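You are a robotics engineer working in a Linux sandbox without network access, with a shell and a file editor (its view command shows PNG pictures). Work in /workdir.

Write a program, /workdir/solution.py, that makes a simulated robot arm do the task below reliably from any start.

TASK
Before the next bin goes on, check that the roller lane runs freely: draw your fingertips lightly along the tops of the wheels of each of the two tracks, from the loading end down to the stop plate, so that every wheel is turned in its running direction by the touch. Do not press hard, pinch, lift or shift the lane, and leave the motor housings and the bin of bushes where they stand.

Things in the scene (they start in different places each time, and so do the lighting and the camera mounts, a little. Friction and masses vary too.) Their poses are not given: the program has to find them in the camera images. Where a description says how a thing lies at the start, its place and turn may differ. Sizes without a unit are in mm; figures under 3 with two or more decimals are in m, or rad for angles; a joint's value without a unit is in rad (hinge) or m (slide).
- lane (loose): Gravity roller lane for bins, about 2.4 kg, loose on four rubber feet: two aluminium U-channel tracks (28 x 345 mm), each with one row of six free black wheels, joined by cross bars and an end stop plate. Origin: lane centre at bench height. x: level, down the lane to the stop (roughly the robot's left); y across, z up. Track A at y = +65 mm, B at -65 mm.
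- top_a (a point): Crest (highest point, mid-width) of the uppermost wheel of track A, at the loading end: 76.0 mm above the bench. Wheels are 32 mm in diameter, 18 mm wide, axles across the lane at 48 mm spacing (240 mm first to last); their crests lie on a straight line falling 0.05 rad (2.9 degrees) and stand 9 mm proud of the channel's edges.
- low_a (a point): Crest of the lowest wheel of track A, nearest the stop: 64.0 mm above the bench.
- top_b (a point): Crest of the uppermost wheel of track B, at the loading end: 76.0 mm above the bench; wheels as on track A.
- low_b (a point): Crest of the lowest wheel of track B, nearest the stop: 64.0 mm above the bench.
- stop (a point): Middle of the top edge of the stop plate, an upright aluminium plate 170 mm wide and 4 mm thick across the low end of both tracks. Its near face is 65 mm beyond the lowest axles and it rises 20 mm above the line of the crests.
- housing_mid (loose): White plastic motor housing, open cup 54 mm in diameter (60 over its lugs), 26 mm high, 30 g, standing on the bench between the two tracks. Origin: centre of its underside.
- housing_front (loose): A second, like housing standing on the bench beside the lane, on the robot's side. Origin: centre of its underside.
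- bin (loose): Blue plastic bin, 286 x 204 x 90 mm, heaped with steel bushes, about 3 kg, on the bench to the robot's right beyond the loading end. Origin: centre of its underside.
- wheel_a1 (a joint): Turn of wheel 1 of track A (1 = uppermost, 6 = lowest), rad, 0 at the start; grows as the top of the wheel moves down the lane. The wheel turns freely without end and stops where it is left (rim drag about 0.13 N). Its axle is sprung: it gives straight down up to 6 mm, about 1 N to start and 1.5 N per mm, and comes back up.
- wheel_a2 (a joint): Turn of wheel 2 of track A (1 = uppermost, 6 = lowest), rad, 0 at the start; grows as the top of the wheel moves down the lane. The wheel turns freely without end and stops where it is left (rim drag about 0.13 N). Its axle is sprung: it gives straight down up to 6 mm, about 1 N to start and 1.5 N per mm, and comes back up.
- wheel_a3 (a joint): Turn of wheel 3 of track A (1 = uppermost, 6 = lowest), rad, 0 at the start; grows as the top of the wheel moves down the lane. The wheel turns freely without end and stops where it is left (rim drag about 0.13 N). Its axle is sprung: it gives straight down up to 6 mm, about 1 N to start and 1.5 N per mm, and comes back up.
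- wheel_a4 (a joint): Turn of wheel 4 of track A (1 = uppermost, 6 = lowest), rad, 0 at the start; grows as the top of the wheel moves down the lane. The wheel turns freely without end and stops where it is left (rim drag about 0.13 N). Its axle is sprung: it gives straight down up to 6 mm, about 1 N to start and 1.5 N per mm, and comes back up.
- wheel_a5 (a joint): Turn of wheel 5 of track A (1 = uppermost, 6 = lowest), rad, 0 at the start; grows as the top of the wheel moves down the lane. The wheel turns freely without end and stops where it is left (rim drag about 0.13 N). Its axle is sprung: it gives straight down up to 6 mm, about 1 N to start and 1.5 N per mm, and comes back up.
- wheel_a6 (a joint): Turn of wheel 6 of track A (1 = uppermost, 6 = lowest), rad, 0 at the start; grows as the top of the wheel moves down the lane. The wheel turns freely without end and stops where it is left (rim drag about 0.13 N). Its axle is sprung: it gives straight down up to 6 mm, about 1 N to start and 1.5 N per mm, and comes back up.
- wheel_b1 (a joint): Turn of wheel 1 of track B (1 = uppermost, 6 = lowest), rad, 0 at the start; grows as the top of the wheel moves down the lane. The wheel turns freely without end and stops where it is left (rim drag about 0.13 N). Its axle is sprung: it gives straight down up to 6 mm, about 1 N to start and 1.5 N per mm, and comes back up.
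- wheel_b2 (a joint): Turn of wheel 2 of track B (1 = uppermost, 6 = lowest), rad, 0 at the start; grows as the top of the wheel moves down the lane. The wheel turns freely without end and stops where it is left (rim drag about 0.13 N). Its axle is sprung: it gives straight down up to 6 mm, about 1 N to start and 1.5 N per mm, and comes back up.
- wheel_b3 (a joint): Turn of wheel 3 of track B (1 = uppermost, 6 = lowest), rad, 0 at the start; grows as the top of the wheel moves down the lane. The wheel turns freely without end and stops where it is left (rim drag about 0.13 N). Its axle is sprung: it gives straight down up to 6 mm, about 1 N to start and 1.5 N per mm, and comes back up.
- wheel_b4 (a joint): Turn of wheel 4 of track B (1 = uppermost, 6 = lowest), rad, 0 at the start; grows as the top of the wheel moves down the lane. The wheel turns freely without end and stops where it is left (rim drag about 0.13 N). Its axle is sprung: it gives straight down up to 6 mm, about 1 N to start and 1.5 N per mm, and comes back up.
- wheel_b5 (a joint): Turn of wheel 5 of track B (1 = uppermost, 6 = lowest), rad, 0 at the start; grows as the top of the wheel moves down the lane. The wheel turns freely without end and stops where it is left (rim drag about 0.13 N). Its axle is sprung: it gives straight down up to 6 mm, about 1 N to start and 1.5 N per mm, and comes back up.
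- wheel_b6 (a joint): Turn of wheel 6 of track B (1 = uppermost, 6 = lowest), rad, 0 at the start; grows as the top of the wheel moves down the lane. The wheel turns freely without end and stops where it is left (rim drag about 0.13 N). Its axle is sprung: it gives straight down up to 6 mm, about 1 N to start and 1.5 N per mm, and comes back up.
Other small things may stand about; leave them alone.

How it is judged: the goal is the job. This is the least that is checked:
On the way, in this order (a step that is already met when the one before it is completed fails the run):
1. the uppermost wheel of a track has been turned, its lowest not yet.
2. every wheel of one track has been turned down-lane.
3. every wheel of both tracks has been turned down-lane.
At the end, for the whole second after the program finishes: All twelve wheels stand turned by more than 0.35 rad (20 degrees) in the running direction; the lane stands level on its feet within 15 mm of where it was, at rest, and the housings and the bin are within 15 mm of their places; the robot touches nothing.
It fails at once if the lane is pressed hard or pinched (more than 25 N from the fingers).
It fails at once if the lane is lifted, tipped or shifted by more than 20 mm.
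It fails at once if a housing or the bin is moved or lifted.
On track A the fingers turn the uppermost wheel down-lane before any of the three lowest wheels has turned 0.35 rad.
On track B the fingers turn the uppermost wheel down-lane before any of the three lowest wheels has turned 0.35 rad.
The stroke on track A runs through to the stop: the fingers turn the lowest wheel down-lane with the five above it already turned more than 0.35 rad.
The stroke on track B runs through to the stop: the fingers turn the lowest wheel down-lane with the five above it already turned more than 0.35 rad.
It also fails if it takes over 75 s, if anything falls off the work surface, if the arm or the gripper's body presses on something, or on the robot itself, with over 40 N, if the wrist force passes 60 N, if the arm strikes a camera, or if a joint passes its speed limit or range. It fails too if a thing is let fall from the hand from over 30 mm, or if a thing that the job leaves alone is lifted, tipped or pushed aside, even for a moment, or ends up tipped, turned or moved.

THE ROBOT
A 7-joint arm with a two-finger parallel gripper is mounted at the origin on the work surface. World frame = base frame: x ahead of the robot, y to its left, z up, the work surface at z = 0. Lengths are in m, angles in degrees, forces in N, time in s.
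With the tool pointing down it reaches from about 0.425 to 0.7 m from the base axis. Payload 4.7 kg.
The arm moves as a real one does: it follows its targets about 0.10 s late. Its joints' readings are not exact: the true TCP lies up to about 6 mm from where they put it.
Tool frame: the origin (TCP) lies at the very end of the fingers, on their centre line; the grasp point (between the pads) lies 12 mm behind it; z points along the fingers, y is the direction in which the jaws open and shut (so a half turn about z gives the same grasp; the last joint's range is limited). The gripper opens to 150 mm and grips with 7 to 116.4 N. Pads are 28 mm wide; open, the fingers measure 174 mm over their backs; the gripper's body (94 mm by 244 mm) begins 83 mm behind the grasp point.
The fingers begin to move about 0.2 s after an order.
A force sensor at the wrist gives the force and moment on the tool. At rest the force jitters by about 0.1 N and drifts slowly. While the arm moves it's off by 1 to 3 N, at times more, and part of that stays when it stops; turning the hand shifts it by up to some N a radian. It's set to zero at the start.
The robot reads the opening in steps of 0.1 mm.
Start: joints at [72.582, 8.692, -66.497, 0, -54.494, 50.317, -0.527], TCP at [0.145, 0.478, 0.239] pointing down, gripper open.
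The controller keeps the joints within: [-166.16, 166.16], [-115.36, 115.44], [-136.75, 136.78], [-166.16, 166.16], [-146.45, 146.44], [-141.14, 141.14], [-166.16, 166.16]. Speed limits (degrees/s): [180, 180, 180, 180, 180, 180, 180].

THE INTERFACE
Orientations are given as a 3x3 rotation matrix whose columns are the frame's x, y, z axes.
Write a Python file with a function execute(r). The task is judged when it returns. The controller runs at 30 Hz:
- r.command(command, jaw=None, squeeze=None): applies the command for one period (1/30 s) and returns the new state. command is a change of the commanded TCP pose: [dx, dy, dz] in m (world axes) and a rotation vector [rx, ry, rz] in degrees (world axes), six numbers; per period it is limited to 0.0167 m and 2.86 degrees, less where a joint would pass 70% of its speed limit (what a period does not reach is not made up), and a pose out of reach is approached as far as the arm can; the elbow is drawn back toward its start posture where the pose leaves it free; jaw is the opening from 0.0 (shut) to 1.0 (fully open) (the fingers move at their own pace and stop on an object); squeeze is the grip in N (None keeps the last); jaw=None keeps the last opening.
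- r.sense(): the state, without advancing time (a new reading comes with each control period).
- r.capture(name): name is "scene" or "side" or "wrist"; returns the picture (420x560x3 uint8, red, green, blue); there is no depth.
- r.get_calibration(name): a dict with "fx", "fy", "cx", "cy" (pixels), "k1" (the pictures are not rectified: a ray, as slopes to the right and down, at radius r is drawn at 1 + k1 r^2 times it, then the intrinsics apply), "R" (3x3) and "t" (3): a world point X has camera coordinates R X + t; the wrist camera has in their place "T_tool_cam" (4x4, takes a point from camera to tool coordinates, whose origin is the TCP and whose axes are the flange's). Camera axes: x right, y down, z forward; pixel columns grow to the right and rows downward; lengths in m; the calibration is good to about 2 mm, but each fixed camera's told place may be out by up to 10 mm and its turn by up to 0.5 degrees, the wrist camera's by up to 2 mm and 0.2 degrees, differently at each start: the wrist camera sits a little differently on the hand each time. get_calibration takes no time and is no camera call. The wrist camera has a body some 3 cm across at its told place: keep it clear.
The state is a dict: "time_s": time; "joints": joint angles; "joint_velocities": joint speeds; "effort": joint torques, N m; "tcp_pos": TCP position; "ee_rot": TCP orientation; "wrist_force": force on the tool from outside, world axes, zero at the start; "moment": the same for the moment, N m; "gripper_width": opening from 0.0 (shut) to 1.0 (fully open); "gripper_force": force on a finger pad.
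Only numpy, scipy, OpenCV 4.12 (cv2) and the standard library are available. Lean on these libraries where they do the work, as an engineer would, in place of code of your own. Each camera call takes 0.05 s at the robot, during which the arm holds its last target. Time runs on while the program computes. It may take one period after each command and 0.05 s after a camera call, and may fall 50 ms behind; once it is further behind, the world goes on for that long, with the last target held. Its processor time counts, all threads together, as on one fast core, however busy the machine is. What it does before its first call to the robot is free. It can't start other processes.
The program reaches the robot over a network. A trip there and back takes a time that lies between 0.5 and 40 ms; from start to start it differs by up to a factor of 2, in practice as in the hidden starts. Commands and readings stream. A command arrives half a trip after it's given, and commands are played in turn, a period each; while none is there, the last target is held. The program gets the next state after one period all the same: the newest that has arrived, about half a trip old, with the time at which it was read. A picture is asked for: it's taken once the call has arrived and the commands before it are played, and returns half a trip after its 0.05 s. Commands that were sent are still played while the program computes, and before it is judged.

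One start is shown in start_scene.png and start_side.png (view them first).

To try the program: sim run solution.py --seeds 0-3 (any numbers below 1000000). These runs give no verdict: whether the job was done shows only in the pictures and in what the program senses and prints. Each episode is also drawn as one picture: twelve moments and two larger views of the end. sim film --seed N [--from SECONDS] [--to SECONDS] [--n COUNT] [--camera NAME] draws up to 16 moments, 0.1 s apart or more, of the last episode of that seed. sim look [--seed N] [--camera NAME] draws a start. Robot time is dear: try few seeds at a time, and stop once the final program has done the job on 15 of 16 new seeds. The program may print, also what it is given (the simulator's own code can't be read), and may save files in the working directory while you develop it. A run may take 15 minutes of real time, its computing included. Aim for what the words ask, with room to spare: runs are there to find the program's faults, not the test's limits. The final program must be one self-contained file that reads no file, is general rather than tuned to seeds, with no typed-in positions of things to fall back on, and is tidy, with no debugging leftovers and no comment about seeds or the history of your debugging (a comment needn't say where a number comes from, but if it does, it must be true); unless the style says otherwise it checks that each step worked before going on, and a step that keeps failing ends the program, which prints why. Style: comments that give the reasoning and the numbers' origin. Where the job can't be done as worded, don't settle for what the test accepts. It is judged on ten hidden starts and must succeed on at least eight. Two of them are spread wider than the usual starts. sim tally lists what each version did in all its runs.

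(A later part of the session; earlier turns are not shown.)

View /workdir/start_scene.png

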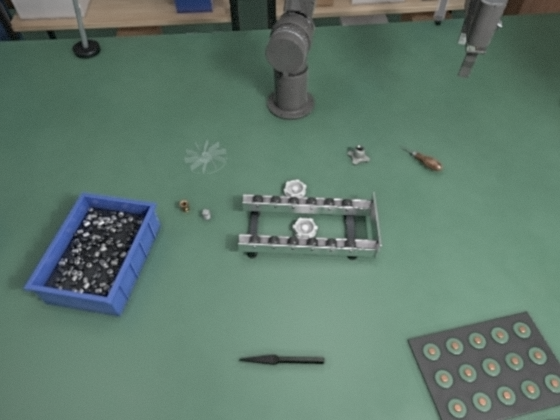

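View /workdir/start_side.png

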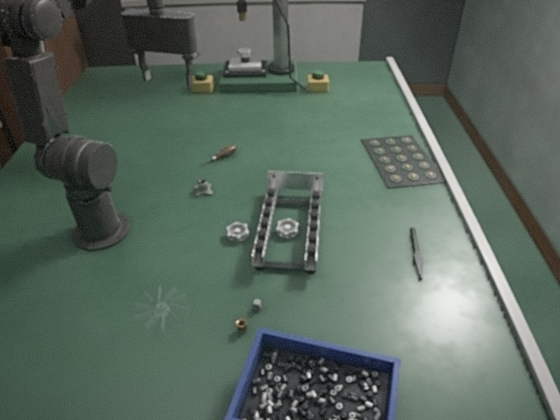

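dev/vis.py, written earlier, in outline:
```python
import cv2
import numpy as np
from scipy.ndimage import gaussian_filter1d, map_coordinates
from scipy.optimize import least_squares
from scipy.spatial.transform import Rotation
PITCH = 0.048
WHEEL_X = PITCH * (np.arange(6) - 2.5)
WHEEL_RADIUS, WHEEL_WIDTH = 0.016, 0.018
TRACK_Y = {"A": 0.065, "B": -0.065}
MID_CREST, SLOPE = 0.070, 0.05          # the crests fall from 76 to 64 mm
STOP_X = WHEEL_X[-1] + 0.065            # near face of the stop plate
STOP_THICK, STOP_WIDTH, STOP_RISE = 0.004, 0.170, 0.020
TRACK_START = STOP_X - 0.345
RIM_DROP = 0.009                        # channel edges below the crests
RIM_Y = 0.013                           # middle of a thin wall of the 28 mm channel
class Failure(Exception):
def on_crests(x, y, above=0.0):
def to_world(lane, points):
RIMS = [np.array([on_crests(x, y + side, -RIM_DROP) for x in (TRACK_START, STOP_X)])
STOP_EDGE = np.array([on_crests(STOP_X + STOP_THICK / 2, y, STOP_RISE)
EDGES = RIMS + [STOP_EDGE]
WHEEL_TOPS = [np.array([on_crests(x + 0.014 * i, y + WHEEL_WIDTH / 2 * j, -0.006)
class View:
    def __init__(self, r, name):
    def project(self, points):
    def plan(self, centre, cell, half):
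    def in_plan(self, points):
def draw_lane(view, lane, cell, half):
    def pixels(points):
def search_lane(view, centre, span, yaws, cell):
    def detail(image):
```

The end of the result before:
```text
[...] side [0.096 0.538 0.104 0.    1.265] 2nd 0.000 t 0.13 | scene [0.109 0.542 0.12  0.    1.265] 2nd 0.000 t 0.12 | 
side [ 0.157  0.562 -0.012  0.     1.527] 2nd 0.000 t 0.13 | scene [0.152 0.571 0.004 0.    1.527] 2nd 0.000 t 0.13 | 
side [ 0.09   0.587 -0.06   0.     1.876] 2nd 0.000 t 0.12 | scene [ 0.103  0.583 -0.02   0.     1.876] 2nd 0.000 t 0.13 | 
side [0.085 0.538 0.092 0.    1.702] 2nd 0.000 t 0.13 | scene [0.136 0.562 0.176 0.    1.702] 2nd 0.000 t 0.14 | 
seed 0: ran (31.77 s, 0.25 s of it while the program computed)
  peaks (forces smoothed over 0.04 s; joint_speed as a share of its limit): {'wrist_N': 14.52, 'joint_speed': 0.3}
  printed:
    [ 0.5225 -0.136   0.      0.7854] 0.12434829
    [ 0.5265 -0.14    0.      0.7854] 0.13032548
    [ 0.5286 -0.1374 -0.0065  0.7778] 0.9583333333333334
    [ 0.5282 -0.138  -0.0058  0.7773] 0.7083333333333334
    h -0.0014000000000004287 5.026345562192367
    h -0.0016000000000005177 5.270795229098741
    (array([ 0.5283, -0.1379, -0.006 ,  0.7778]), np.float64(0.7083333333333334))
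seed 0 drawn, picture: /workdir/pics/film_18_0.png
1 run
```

```bash
cd /workdir/dev; cat > pl.py <<'E'
from vis import *
import pickle
d=pickle.load(open('p2.pkl','rb')); lane=d['lane']; Ri=Rotation.from_euler('z',-lane[3])
def plot(x,ys,lo,hi,W=1500,H=300):
    im=np.full((H,W,3),255,np.uint8)
    for g in range(lo,hi+1,2):
        v=int((hi-g)/(hi-lo)*H); cv2.line(im,(0,v),(W,v),(220,220,220) if g else (0,0,0)); cv2.putText(im,str(g),(0,v),0,.4,(0,0,0))
    for y,c in zip(ys,[(0,0,255),(0,160,0),(255,0,0),(200,0,200),(0,170,220)]):
        cv2.polylines(im,[np.int32(np.c_[x*W,(hi-y)/(hi-lo)*H])],False,c,1,cv2.LINE_AA)
    return im
if __name__=='__main__':
  I=[]
  for n in 'AB':
   for k in 'ps':
    L=[l for l in d['log'] if l[0]==k+n]
    p=Ri.apply(np.array([l[2]['tcp_pos'] for l in L])-lane[:3]); f=Ri.apply([l[2]['wrist_force'] for l in L])
    h=(p[:,2]-(MID_CREST-SLOPE*p[:,0]))*1e3
    im=plot((p[:,0]+.13)/.29 if k=='s' else np.linspace(0,1,len(L)),[f[:,2],f[:,0],h,(p[:,1]-TRACK_Y[n])*1e3],-8,16)
    if k=='s':
        for x in WHEEL_X: im[:,int((x+.13)/.29*1500)]=100
    I.append(im)
  cv2.imwrite('m.png',np.vstack(I))
  cv2.imwrite('m2.png',np.vstack([np.hstack([w['wrist'][0] for w in d['w']]),np.hstack(d['endB'])])[...,::-1])
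E
python3 pl.py
```

View /workdir/dev/m.png

View /workdir/dev/m2.png

View /workdir/pics/film_18_0.png

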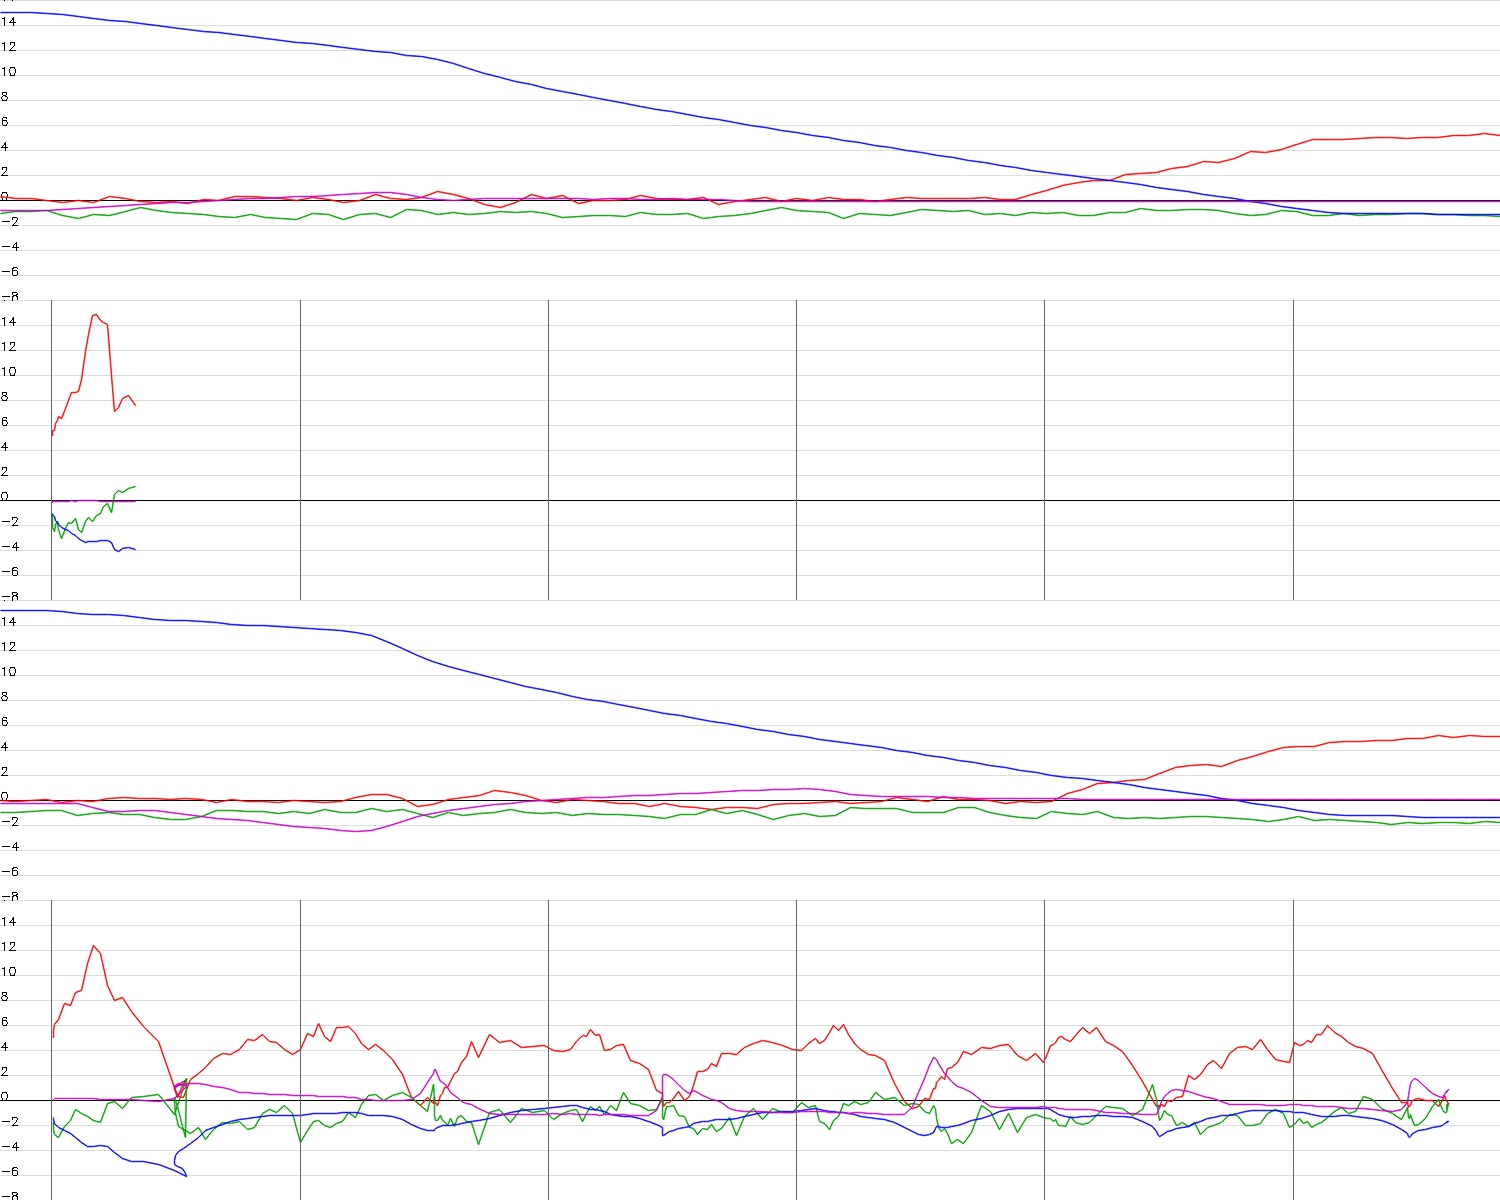

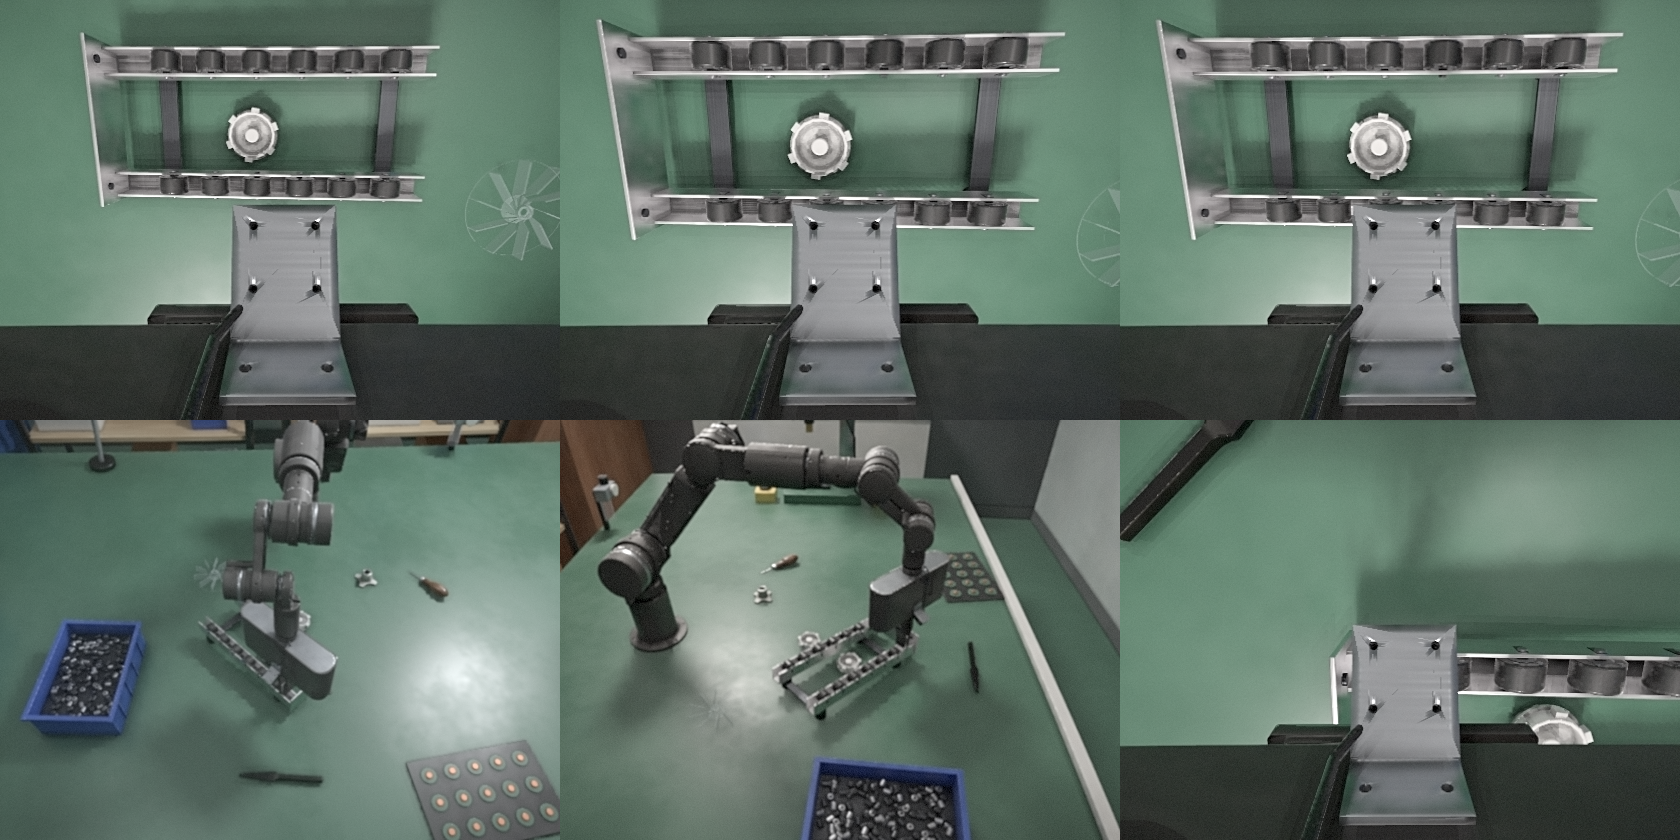

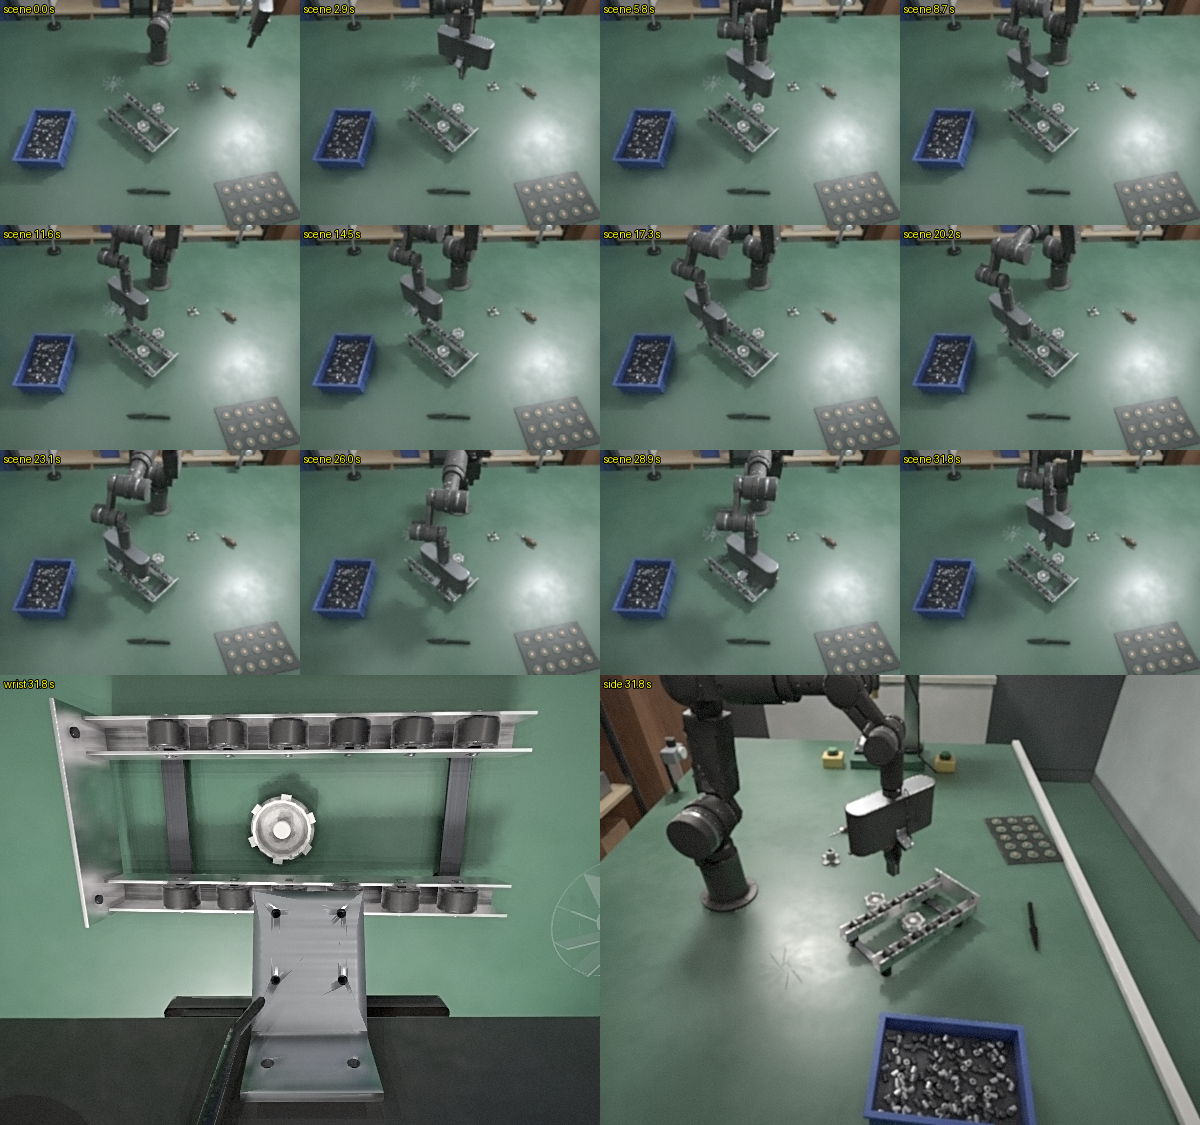

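```bash
cd /workdir/dev; python3 - <<'E'
from pl import *
np.set_printoptions(precision=2,suppress=True,linewidth=220)
L=[l for l in d['log'] if l[0]=='sB']
for k,(a,b) in enumerate(zip(L[:110],L[1:])):
    s=b[2]
    print('%.2f'%s['time_s'],Ri.apply(s['tcp_pos']-b[1])*1e3,(s['joints']-a[2]['joints'])*30,s['effort'][:6],Ri.apply(s['wrist_force']))
L=[l for l in d['log'] if l[0]=='pB']
for k,(a,b) in enumerate(zip(L[:70:3],L[1::3])):
    s=b[2]
    print('%.2f'%s['time_s'],Ri.apply(s['tcp_pos']-b[1])*1e3,(s['joints']-a[2]['joints'])*30,s['effort'][:6],Ri.apply(s['wrist_force']))
E
```

```text
19.32 [-0.9   0.03  0.21] [-0.    0.06 -0.02 -0.06  0.   -0.    0.06] [  0.38 -22.07  13.89  -0.6    4.57  -1.83] [-1.79 -0.93  4.97]
19.35 [-2.08  0.03  0.27] [-0.04 -0.    0.02  0.01 -0.02 -0.02 -0.02] [  0.81 -21.95  14.04  -0.64   4.6   -1.76] [-1.8  -0.92  5.  ]
19.38 [-3.23  0.02  0.31] [0.02 0.14 0.07 0.01 0.01 0.02 0.  ] [  4.51 -21.44  15.3   -0.64   4.67  -1.75] [-1.85 -0.74  5.24]
19.42 [-4.39  0.03  0.23] [ 0.2   0.56  0.17 -0.21  0.05  0.02  0.22] [  5.39 -21.12  16.97  -0.64   4.83  -1.65] [-2.34 -0.99  5.59]
19.45 [-5.23  0.08 -0.04] [ 1.11  1.08  0.07 -0.12  0.2  -0.37  2.28] [  6.24 -21.34  18.79  -0.67   5.04  -1.53] [-2.77 -1.18  6.02]
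19.48 [-5.6   0.11 -0.35] [ 2.35  1.38  0.13  0.03  1.09 -0.1   2.89] [  5.51 -21.39  20.53  -0.64   4.32  -1.36] [-3.   -1.8   6.47]
19.52 [-5.74  0.11 -0.58] [ 2.96  1.29  0.32  0.09  1.14 -0.16  3.09] [  4.94 -20.91  22.34  -0.67   4.09  -1.27] [-2.09 -2.37  7.7 ]
19.55 [-5.8   0.09 -0.8 ] [ 3.21  1.24  0.3   0.08  1.24 -0.24  3.27] [  4.61 -20.43  24.13  -0.68   3.82  -1.09] [-1.66 -2.58  7.56]
19.58 [-5.81  0.14 -1.11] [ 3.42  1.39  0.15  0.03  1.05 -0.51  3.33] [  4.43 -20.08  25.89  -0.65   3.58  -0.94] [-0.72 -2.95  8.57]
19.62 [-5.86  0.13 -1.49] [ 3.28  1.46  0.04  0.02  0.74 -1.37  3.04] [  4.76 -19.97  27.75  -0.63   3.69  -0.82] [-1.07 -2.53  8.79]
19.65 [-5.92  0.13 -1.86] [ 3.3   1.52  0.13 -0.07  0.66 -1.31  3.43] [  4.74 -19.95  29.54  -0.66   3.6   -0.66] [-1.34 -2.22 10.9 ]
19.68 [-5.89  0.09 -1.85] [ 3.5   1.1   1.09 -0.01  0.74  0.05  3.42] [  4.43 -18.78  28.35  -0.62   3.53  -0.51] [-1.63 -1.68 12.38]
19.72 [-5.75  0.06 -1.74] [3.67 1.16 1.62 0.17 0.42 0.18 3.42] [  4.03 -17.93  28.17  -0.65   3.58  -0.34] [-1.77 -1.77 11.68]
19.75 [-5.55  0.07 -1.88] [ 3.79  1.83  1.48  0.26  0.53 -0.15  3.47] [  3.76 -18.97  28.46  -0.63   3.48  -0.2 ] [-0.3  -1.63  9.17]
19.78 [-5.36  0.07 -2.31] [ 3.89  2.07  0.67  0.1   0.32 -1.65  3.36] [  3.82 -19.96  29.99  -0.62   3.74  -0.09] [-0.09 -2.01  7.94]
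19.82 [-5.06  0.05 -2.85] [ 4.26  2.42  0.7   0.05  0.29 -2.08  3.48] [  3.72 -21.49  30.87  -0.68   3.76   0.11] [-0.64 -1.95  8.21]
19.85 [-4.42  0.02 -3.09] [ 5.05  1.94  1.23  0.23  0.38 -1.58  3.53] [  3.7  -21.32  30.89  -0.63   3.72   0.27] [ 0.17 -1.74  7.05]
19.88 [-3.26 -0.06 -3.15] [ 6.59  1.76  1.7   0.15  0.45 -1.78  4.59] [  3.78 -20.96  30.73  -0.66   3.78   0.48] [ 0.28 -1.29  5.87]
19.92 [-1.52 -0.12 -3.46] [ 8.39  2.11  1.21 -0.04  0.24 -3.73  3.25] [  3.73 -21.75  31.54  -0.67   3.95   0.61] [ 0.42 -2.16  4.71]
19.95 [ 0.47  0.14 -4.09] [ 9.97  2.78  0.62 -0.72  1.16 -2.74  3.15] [  3.72 -23.97  33.47  -0.71   3.28   1.23] [-1.18 -5.56  0.99]
19.98 [ 1.64  1.04 -4.62] [ 7.13  2.63  1.12  0.62 -0.11  0.51  3.95] [ -1.11 -25.02  35.08  -0.76   3.88   1.74] [ 1.75 -3.45  1.65]
20.02 [ 0.27  1.2  -4.31] [ 0.44  1.83  3.38 -1.11 -0.34  4.32  3.54] [  3.78 -24.12  33.76  -0.76   3.93   1.2 ] [-2.98 -2.78  1.6 ]
20.05 [-1.64  1.22 -3.79] [-2.41  1.59  3.85  0.34 -0.12  5.6   3.41] [  4.19 -23.33  33.47  -0.84   4.17   1.06] [-2.15 -2.43  1.18]
20.08 [-3.7   1.28 -3.54] [-2.85  2.02  3.38  0.43 -0.09  5.21  3.43] [  4.27 -24.13  34.26  -0.86   4.35   1.06] [-0.52 -1.57  0.21]
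20.12 [-5.42  1.03 -3.3 ] [-2.02  2.16  3.47  0.23  0.01  3.41  3.71] [  4.29 -24.94  34.65  -0.98   4.59   1.07] [ 0.17 -1.91  0.91]
20.15 [-6.68  0.94 -2.94] [-0.32  1.88  3.57 -0.06  0.01  3.74  3.54] [  4.28 -24.8   34.59  -1.     4.82   1.05] [-0.14 -2.02  1.19]
20.18 [-7.58  1.03 -2.49] [ 1.07  1.69  3.69 -0.27  0.03  4.25  3.32] [  4.29 -24.46  34.32  -1.12   4.72   1.06] [-1.05 -1.97  0.73]
20.22 [-8.24  1.13 -2.11] [ 1.75  1.84  3.43 -0.25  1.01  4.71  3.36] [  5.52 -24.75  34.58  -1.14   4.58   1.05] [-2.14 -1.82  0.3 ]
20.25 [-8.41  1.23 -1.87] [ 3.11  1.94  3.11 -0.14  0.7   3.08  3.53] [  6.21 -25.16  34.9   -1.21   4.59   1.07] [-2.38 -2.2   0.17]
20.28 [-8.13  1.32 -1.51] [4.23 1.75 3.31 0.01 0.73 2.68 3.43] [  4.87 -24.92  34.57  -1.27   4.54   1.08] [-2.69 -2.59  1.6 ]
20.32 [-7.88  1.36 -0.99] [ 4.24  1.55  3.64 -0.13  0.86  3.23  3.28] [  4.83 -24.16  33.79  -1.24   4.41   1.08] [-2.22 -2.62  2.14]
20.35 [-7.58  1.25 -0.49] [4.05 1.32 3.39 0.06 0.05 1.23 3.38] [  5.26 -23.24  33.54  -1.32   4.75   0.85] [-3.16 -1.43  2.59]
20.38 [-7.14  1.09 -0.21] [4.42 1.72 3.03 0.04 0.38 0.52 3.31] [  4.81 -23.51  33.5   -1.36   4.76   0.79] [-2.35 -1.69  3.29]
20.42 [-6.68  1.   -0.04] [4.48 1.83 2.74 0.1  0.44 0.34 3.33] [  4.45 -23.5   33.55  -1.36   4.87   0.76] [-1.79 -1.18  3.68]
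20.45 [-6.23  0.84  0.17] [4.44 1.72 2.7  0.03 0.53 0.18 3.39] [  4.19 -23.25  33.42  -1.46   4.88   0.73] [-1.91 -0.31  3.66]
20.48 [-5.7   0.61  0.31] [ 4.43  1.92  2.66  0.22  0.87 -0.04  2.97] [  3.96 -23.43  33.24  -1.49   4.75   0.77] [-1.7  -0.88  4.01]
20.52 [-5.37  0.56  0.36] [ 4.24  1.96  2.4  -0.03  0.44  0.2   2.77] [  3.82 -23.34  33.34  -1.52   4.93   0.83] [-2.37 -0.31  4.87]
20.55 [-5.07  0.5   0.46] [ 4.12  1.83  2.48 -0.04  0.45  0.34  3.06] [  3.75 -23.08  33.09  -1.6    4.92   0.59] [-2.16 -0.97  4.76]
20.58 [-4.82  0.48  0.55] [3.91 1.94 2.51 0.12 0.71 0.9  3.01] [  3.73 -23.    32.97  -1.63   4.92   0.6 ] [-1.09 -0.93  5.22]
20.62 [-4.55  0.47  0.58] [3.99 2.   2.38 0.07 0.58 0.53 3.54] [  3.74 -23.07  33.01  -1.66   4.91   0.64] [-0.76 -0.89  4.65]
20.65 [-4.32  0.46  0.57] [3.92 2.01 2.23 0.02 0.73 0.56 3.35] [  3.72 -23.19  33.06  -1.71   4.83   0.73] [-0.96 -1.12  4.62]
20.68 [-4.04  0.44  0.57] [4.03 2.07 2.32 0.05 0.72 0.5  3.3 ] [  3.72 -23.28  33.    -1.72   4.79   0.72] [-0.48 -1.2   4.02]
20.72 [-3.63  0.39  0.57] [ 4.4   2.06  2.28 -0.01  0.89  0.32  3.42] [  3.73 -23.34  32.98  -1.76   4.6    0.89] [-1.07 -1.2   3.64]
20.75 [-3.32  0.38  0.56] [ 4.58  2.07  2.31 -0.59  0.76  0.49  3.5 ] [  3.72 -23.38  32.92  -1.82   4.61   0.85] [-3.37 -1.18  4.05]
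20.78 [-3.07  0.34  0.57] [3.75 2.06 2.38 0.23 0.7  0.51 3.46] [  3.77 -23.36  32.66  -1.84   4.51   0.84] [-2.44 -1.23  5.33]
20.82 [-3.06  0.32  0.65] [3.16 1.89 2.43 0.15 0.51 0.86 3.38] [  3.86 -23.    32.64  -1.9    4.63   0.78] [-1.68 -0.98  5.1 ]
20.85 [-3.19  0.31  0.67] [ 2.91  2.04  2.43 -0.02  0.46  1.01  3.31] [  4.21 -23.06  32.57  -1.89   4.67   0.78] [-1.64 -1.42  6.09]
20.88 [-3.28  0.28  0.66] [ 3.1   2.08  2.35 -0.18  0.56  0.88  3.23] [  4.09 -23.16  32.55  -1.96   4.65   0.77] [-2.02 -1.57  5.05]
20.92 [-3.3   0.27  0.65] [3.12 2.13 2.37 0.12 0.62 0.89 3.31] [  4.17 -23.22  32.54  -1.88   4.66   0.77] [-2.18 -1.12  4.69]
20.95 [-3.31  0.28  0.68] [3.16 2.   2.39 0.07 0.54 0.94 3.25] [  4.04 -23.13  32.57  -1.9    4.65   0.78] [-1.88 -0.99  5.8 ]
20.98 [-3.26  0.27  0.72] [3.34 2.03 2.5  0.05 0.59 0.9  3.24] [  3.8  -23.1   32.44  -1.94   4.67   0.77] [-1.75 -1.46  5.79]
21.02 [-3.21  0.23  0.76] [3.3  2.06 2.47 0.06 0.67 0.86 3.23] [  3.81 -23.07  32.38  -1.91   4.65   0.8 ] [-1.01 -0.69  5.84]
21.05 [-3.15  0.19  0.74] [ 3.35  2.13  2.37 -0.02  0.69  0.66  3.23] [  3.71 -23.12  32.47  -1.87   4.6    0.84] [-1.38 -0.62  5.36]
21.08 [-3.04  0.02  0.68] [3.31 2.29 2.36 0.08 0.98 0.26 3.25] [  3.73 -23.76  32.63  -1.91   4.38   0.99] [-0.36 -2.19  4.49]
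21.12 [-2.92  0.    0.54] [3.49 2.34 2.15 0.03 0.85 0.42 3.23] [  3.7  -24.08  32.96  -1.95   4.32   1.11] [ 0.32 -1.96  4.06]
21.15 [-2.68 -0.03  0.52] [3.79 2.21 2.41 0.09 0.81 0.52 3.32] [  3.72 -24.13  32.73  -2.     4.24   1.16] [ 0.41 -1.97  4.46]
21.18 [-2.33 -0.03  0.51] [ 4.2   2.19  2.49 -0.05  0.75  0.45  3.3 ] [  3.74 -23.99  32.55  -2.1    4.12   1.22] [-0.06 -2.17  4.  ]
21.22 [-1.79 -0.04  0.36] [ 4.69  2.31  2.12  0.    0.46 -0.87  3.29] [  3.71 -24.34  33.04  -2.15   4.22   1.21] [ 0.38 -3.2   3.24]
21.25 [-1.1  -0.05  0.08] [ 5.06  2.51  1.9  -0.01  0.32 -1.77  3.3 ] [  3.69 -25.19  33.73  -2.25   4.28   1.28] [ 0.64 -2.86  2.05]
21.28 [-0.41  0.03 -0.31] [ 5.31  2.62  1.66 -0.18  0.22 -1.85  3.22] [  3.76 -26.03  34.58  -2.32   4.4    1.24] [ 0.19 -1.68  0.23]
21.32 [ 0.08  0.54 -0.68] [5.07 2.61 1.69 0.05 0.39 0.61 3.22] [  3.72 -26.76  35.17  -2.39   4.48   1.26] [-0.46 -1.69 -0.45]
21.35 [ 0.31  1.38 -0.88] [4.74 2.34 2.06 0.01 0.05 2.7  3.25] [  3.67 -26.81  35.53  -2.42   4.71   1.07] [-0.94 -2.11  0.19]
21.38 [ 0.29  2.15 -0.89] [3.63 2.14 2.48 0.51 0.45 4.03 3.2 ] [  1.25 -26.63  35.31  -2.52   4.71   1.06] [ 1.21 -0.6  -0.27]
21.42 [-0.67  2.41 -0.78] [ 1.2   2.06  2.8  -0.43  0.61  4.28  3.23] [  3.06 -26.37  35.14  -2.55   4.68   1.08] [-0.   -1.52  0.18]
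21.45 [-1.85  2.47 -0.64] [ 0.18  2.05  2.89 -0.2   0.69  4.07  3.27] [  4.21 -26.3   34.94  -2.65   4.64   1.02] [-1.21 -1.94 -0.13]
21.48 [-2.89  2.42 -0.51] [ 0.35  2.07  2.87 -0.05  0.67  3.22  3.18] [  4.27 -26.37  34.96  -2.73   4.66   1.06] [-1.61 -1.79 -0.2 ]
21.52 [-3.65  2.03 -0.43] [0.61 2.1  2.78 0.02 0.44 0.8  3.18] [  4.27 -26.31  35.21  -2.74   4.72   1.1 ] [-1.62 -1.59 -0.44]
21.55 [-4.26  1.45 -0.31] [ 0.84  2.16  2.95 -0.    0.86  0.42  3.09] [  4.3  -26.69  34.98  -2.84   4.62   1.06] [-1.27 -1.43  0.36]
21.58 [-5.01  1.38 -0.23] [1.01 2.   2.72 0.05 0.   1.59 2.86] [  4.32 -26.08  35.13  -2.86   5.19   0.69] [-1.63 -0.56  0.53]
21.62 [-5.74  1.28 -0.17] [ 1.12  2.1   2.76 -0.07  0.03  1.49  2.11] [  4.28 -25.98  35.17  -2.97   5.38   0.57] [-1.73 -0.35  1.01]
21.65 [-6.35  0.98 -0.13] [ 1.26  2.14  2.65 -0.13  0.51  0.76 -0.94] [  4.27 -26.1   35.49  -3.     5.34   0.63] [-2.01 -0.26  0.96]
21.68 [-6.85  0.58 -0.06] [ 1.22  2.25  2.89  0.13  0.77  0.76 -1.17] [  4.28 -26.28  35.15  -3.04   5.4    0.53] [-1.5  -0.12  1.49]
21.72 [-7.38  0.39  0.01] [ 1.47  2.14  2.8   0.03  0.38  1.16 -4.77] [  4.28 -25.86  35.22  -3.07   5.68   0.36] [-2.14  0.29  2.1 ]
21.75 [-7.87  0.23  0.06] [1.64 2.16 2.77 0.01 0.41 1.16 6.16] [  4.27 -25.86  35.27  -3.14   5.78   0.24] [-1.41  1.17  2.31]
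21.78 [-8.2  -0.11  0.12] [1.83 2.29 2.91 0.03 0.8  0.72 5.03] [  4.33 -25.95  35.13  -3.22   5.78   0.25] [-1.24  0.92  3.03]
21.82 [-8.5  -0.31  0.26] [ 2.12  2.07  2.94 -0.01  0.61  1.13  4.72] [  4.27 -25.47  35.03  -3.28   6.02   0.08] [-1.71  0.69  3.46]
21.85 [-8.68 -0.38  0.32] [2.53 2.25 2.9  0.06 0.49 1.2  4.54] [  4.34 -25.3   34.92  -3.31   6.13  -0.03] [-1.8   0.74  4.69]
21.88 [-8.46 -0.69  0.36] [ 3.61  2.31  2.78 -0.34  1.2   0.02  4.65] [  5.66 -25.29  35.22  -3.38   5.83   0.2 ] [-3.6  -0.39  3.43]
21.92 [-7.55 -1.08  0.49] [ 4.76  2.56  3.36  0.42  1.92 -0.09  4.12] [  4.16 -25.98  34.19  -3.45   5.29   0.36] [-1.02 -0.01  5.26]
21.95 [-6.67 -1.14  0.7 ] [5.33 2.   3.09 0.07 0.97 0.06 4.19] [  3.68 -24.81  34.16  -3.48   5.47   0.59] [-0.76  0.64  4.59]
21.98 [-5.79 -1.13  0.88] [5.46 2.32 3.34 0.   1.03 0.6  4.  ] [  3.71 -24.79  33.52  -3.59   5.36   0.48] [-1.76  0.53  4.76]
22.02 [-4.8  -1.16  1.  ] [5.67 2.33 3.12 0.   1.37 0.31 3.89] [  3.69 -24.88  33.38  -3.66   5.02   0.69] [-0.66 -0.19  4.22]
22.05 [-3.79 -1.17  1.04] [ 5.76  2.5   3.03 -0.03  1.38  0.12  3.73] [  3.72 -25.09  33.25  -3.75   4.76   0.84] [-1.03 -0.96  4.27]
22.08 [-2.76 -1.17  1.05] [ 5.94  2.58  2.97 -0.2   1.46  0.07  3.63] [  3.71 -25.34  32.98  -3.78   4.38   1.1 ] [-0.83 -2.88  4.32]
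22.12 [-2.11 -1.11  1.07] [ 5.68  2.47  2.94 -1.13  1.06  0.55  3.47] [  3.67 -25.24  32.81  -2.95   4.23   1.17] [-1.56 -3.13  3.94]
22.15 [-1.59 -1.13  1.15] [ 4.65  2.38  3.1  -0.35  0.85  0.52  3.51] [  3.71 -24.9   32.38  -3.11   4.1    1.23] [-1.06 -2.6   3.88]
22.18 [-1.28 -1.11  1.2 ] [ 3.9   2.36  3.04 -0.03  0.55  0.58  3.34] [  3.72 -24.69  32.13  -3.11   4.07   1.25] [-0.87 -2.61  4.03]
22.22 [-1.12 -1.14  1.18] [3.33 2.44 2.85 0.13 0.42 0.26 3.38] [  3.73 -24.71  32.19  -3.05   4.09   1.22] [-0.78 -2.52  4.7 ]
22.25 [-1.26 -1.16  1.1 ] [ 2.72  2.51  2.74 -0.1   0.39  0.69  3.28] [  3.73 -24.87  32.24  -3.     4.11   1.22] [-1.7  -2.14  5.15]
22.28 [-1.54 -1.16  1.02] [ 2.32  2.5   2.75 -0.03  0.43  1.13  3.24] [  3.87 -24.84  32.1   -2.98   4.05   1.22] [-1.09 -2.33  5.1 ]
22.32 [-1.91 -1.17  0.97] [2.03 2.49 2.81 0.03 0.49 1.45 3.12] [  4.27 -24.72  32.01  -3.01   4.09   1.15] [-0.49 -2.36  5.61]
22.35 [-2.27 -1.18  0.92] [2.06 2.52 2.87 0.04 0.56 1.55 3.08] [  4.28 -24.77  32.03  -2.95   4.09   1.13] [-0.81 -1.85  5.16]
22.38 [-2.56 -1.23  0.92] [2.19 2.46 2.96 0.01 0.57 1.45 3.06] [  4.28 -24.77  32.03  -3.01   4.19   1.09] [-0.53 -1.77  5.25]
22.42 [-2.75 -1.2   0.82] [2.57 2.59 2.76 0.01 0.64 1.26 3.13] [  4.25 -25.01  32.39  -2.98   4.21   1.16] [-1.16 -1.94  3.96]
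22.45 [-2.83 -1.16  0.62] [2.78 2.75 2.58 0.06 0.61 0.72 3.19] [  3.99 -25.58  32.7   -2.91   4.16   1.24] [-0.42 -1.88  4.07]
22.48 [-2.8  -1.17  0.47] [3.   2.72 2.74 0.13 0.53 0.4  3.21] [  3.72 -25.8   32.82  -2.89   4.17   1.21] [-0.87 -1.79  4.39]
22.52 [-2.68 -1.18  0.43] [3.22 2.51 2.9  0.1  0.58 0.54 3.13] [  3.7  -25.61  32.7   -2.9    4.17   1.21] [ 0.64 -1.28  4.47]
22.55 [-2.4  -1.21  0.39] [3.64 2.54 2.95 0.02 0.58 0.19 3.13] [  3.72 -25.57  32.64  -2.91   4.19   1.21] [-0.25 -1.91  3.18]
22.58 [-1.94 -1.25  0.22] [ 4.1   2.72  2.69  0.02  0.51 -0.79  3.1 ] [  3.74 -26.01  33.11  -2.85   4.22   1.3 ] [-0.45 -1.45  2.94]
22.62 [-1.34 -1.22 -0.07] [ 4.57  2.91  2.41 -0.02  0.82 -0.91  3.06] [  3.72 -26.8   33.83  -2.86   4.04   1.5 ] [-0.82 -2.07  2.43]
22.65 [-0.91 -0.83 -0.32] [ 4.74  3.04  2.7  -0.23  1.1   1.64  2.95] [  3.7  -27.71  34.04  -2.81   3.89   1.71] [-0.79 -3.14  0.75]
22.68 [-1.01  0.25 -0.59] [ 3.81  2.73  2.5   0.43 -0.23  3.93  3.11] [  1.62 -27.71  34.71  -2.8    4.49   1.13] [ 0.09 -1.3   0.5 ]
22.72 [-2.04  1.26 -0.89] [ 1.87  2.83  2.43 -0.27 -0.06  5.75  3.07] [  2.84 -28.3   35.44  -2.73   4.84   1.01] [-0.45 -1.82 -0.2 ]
22.75 [-3.25  1.87 -1.06] [ 0.83  2.68  2.74 -0.21 -0.02  4.97  2.99] [  4.24 -28.51  35.68  -2.75   5.26   1.05] [-1.38 -1.62  0.08]
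22.78 [-4.15  2.   -1.01] [ 0.93  2.55  3.25 -0.08  0.86  4.11  3.06] [  4.24 -28.32  35.36  -2.71   4.72   1.02] [-1.52 -2.09 -0.54]
22.82 [-4.83  2.   -0.85] [1.18 2.43 3.48 0.07 1.1  3.73 3.  ] [  4.32 -28.17  35.16  -2.7    4.74   1.05] [-0.51 -1.73 -0.21]
22.85 [-5.37  1.87 -0.69] [1.4  2.45 3.56 0.01 0.97 2.8  2.97] [  4.26 -28.1   35.12  -2.67   4.73   1.02] [-0.56 -1.86 -0.2 ]
22.88 [-5.76  1.62 -0.54] [1.64 2.47 3.53 0.01 0.91 1.8  3.01] [  4.25 -28.16  35.08  -2.6    4.76   1.09] [-0.45 -1.61  0.11]
22.92 [-5.97  1.21 -0.41] [1.89 2.47 3.5  0.01 0.89 0.7  2.94] [  4.3  -28.12  35.13  -2.6    4.76   1.07] [-1.23 -1.64  0.69]
22.95 [-6.09  0.78 -0.3 ] [ 2.11  2.56  3.5  -0.04  0.96  0.46  2.97] [  4.29 -28.28  35.05  -2.57   4.69   1.09] [-1.35 -1.38 -0.03]
16.05 [-0.04 -0.3   0.54] [ 0.19  0.15  0.06  0.03  0.   -0.03 -0.01] [  3.96 -24.07  35.02   0.73   0.81  -0.67] [-1.02 -1.86 -0.09]
16.15 [ 0.01 -0.26  1.06] [-0.01  0.2  -0.02 -0.01 -0.01  0.02  0.03] [  3.92 -24.01  33.74   0.9    0.05  -1.43] [-0.88 -1.87 -0.23]
16.25 [ 0.21 -0.92  1.41] [-0.    0.2   0.13 -0.   -0.21 -1.79  0.01] [  3.86 -24.11  31.92   1.01   0.08  -1.09] [-0.98 -2.74  0.15]
16.35 [ 0.19 -0.84  1.64] [-0.01  0.33 -0.11  0.02 -0.35 -0.87  0.  ] [  3.74 -24.31  29.47   1.12   0.29  -1.24] [-1.37 -1.82  0.11]
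16.45 [ 0.33 -1.35  2.05] [ 0.    0.18  0.02 -0.01 -0.03 -0.88 -0.  ] [  3.6  -24.05  26.55   1.25   0.17  -1.18] [-1.33 -1.92  0.01]
16.55 [ 0.43 -1.68  2.37] [ 0.05  0.28  0.01  0.03 -0.04 -0.75 -0.03] [  3.45 -24.17  23.07   1.41   0.21  -1.2 ] [-0.89 -1.82 -0.12]
16.65 [ 0.54 -2.09  2.75] [-0.03  0.25 -0.01 -0.04  0.04 -0.71  0.02] [  3.29 -24.15  18.94   1.49   0.28  -1.21] [-0.96 -1.87 -0.05]
16.75 [ 0.65 -2.42  3.11] [ 0.01  0.24 -0.03 -0.03 -0.   -0.66 -0.06] [  3.19 -24.12  14.37   1.65   0.36  -1.23] [-0.99 -1.68 -0.08]
16.85 [ 0.56 -2.09  2.83] [-0.01  0.34 -1.52  0.06 -0.07 -0.48  0.01] [  3.04 -23.78  14.93   1.76   0.54  -1.23] [-0.9  -2.31  0.46]
16.95 [ 0.25 -1.08  1.88] [-0.02  0.31 -1.39  0.04  0.03 -0.64 -0.01] [  2.9  -24.29  15.27   1.89   0.69  -1.2 ] [-1.37 -2.45 -0.37]
17.05 [ 0.08 -0.54  1.4 ] [ 0.01  0.25 -1.04 -0.03 -0.   -0.67 -0.  ] [  2.75 -24.17  15.14   1.98   1.04  -1.18] [-1.04 -2.41  0.38]
17.15 [-0.02 -0.15  1.09] [ 0.02  0.22 -0.8   0.01  0.02 -0.66 -0.02] [  2.65 -24.18  15.19   2.12   1.32  -1.2 ] [-1.   -1.72  0.38]
17.25 [-0.08  0.11  0.92] [ 0.02  0.24 -0.65 -0.02 -0.03 -0.63  0.04] [  2.49 -24.17  15.12   2.2    1.79  -1.24] [-1.25 -1.95  0.07]
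17.35 [-0.13  0.29  0.82] [ 0.04  0.25 -0.61  0.02 -0.04 -0.64 -0.  ] [  2.37 -24.2   15.08   2.38   2.29  -1.16] [-1.16 -2.2  -0.3 ]
17.45 [-0.2   0.45  0.75] [-0.05  0.26 -0.58 -0.02 -0.04 -0.59 -0.02] [  2.19 -24.14  15.08   2.48   2.9   -1.18] [-1.46 -2.18 -0.32]
17.55 [-0.05  0.62  0.71] [-0.16  0.23 -0.48  0.85 -0.02 -0.62 -0.05] [  2.1  -24.1   15.05   1.72   3.52  -1.23] [-0.77 -1.86 -0.72]
17.65 [0.1  0.79 0.66] [-0.08  0.24 -0.47 -0.08  0.04 -0.53 -0.  ] [  1.94 -24.13  15.07   1.71   4.28  -1.19] [-1.15 -1.92 -0.7 ]
17.75 [0.1  0.91 0.64] [ 0.05  0.25 -0.5  -0.02  0.01 -0.6  -0.02] [  1.82 -24.18  15.04   1.55   5.09  -1.21] [-1.08 -1.68 -0.28]
17.85 [0.22 0.45 0.71] [ 0.05  0.23 -0.4   0.03  0.73 -0.82 -0.08] [  1.76 -24.22  15.04   1.38   4.51  -1.15] [-0.59 -1.77 -0.3 ]
17.95 [0.25 0.26 0.76] [ 0.06  0.27 -0.5  -0.04  0.32 -0.53  0.04] [  1.61 -24.21  15.04   1.23   4.54  -1.18] [-0.71 -1.64  0.21]
18.05 [0.27 0.2  0.77] [-0.07  0.26 -0.5  -0.08  0.33 -0.53 -0.  ] [  1.45 -24.2   15.05   1.04   4.52  -1.24] [-0.97 -2.1   0.26]
18.15 [0.31 0.13 0.76] [-0.    0.27 -0.5  -0.03  0.21 -0.62  0.02] [  1.34 -24.22  15.05   0.88   4.6   -1.24] [-0.97 -1.96 -0.07]
18.25 [0.32 0.1  0.77] [ 0.05  0.25 -0.48 -0.03  0.21 -0.61 -0.01] [  1.27 -24.22  15.06   0.69   4.54  -1.21] [-1.47 -1.93 -0.21]
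18.35 [0.33 0.06 0.88] [ 0.01  0.12 -0.3   0.03  0.18 -0.39  0.01] [  1.12 -23.86  14.86   0.54   4.59  -1.28] [-1.16 -2.16  0.84]
```

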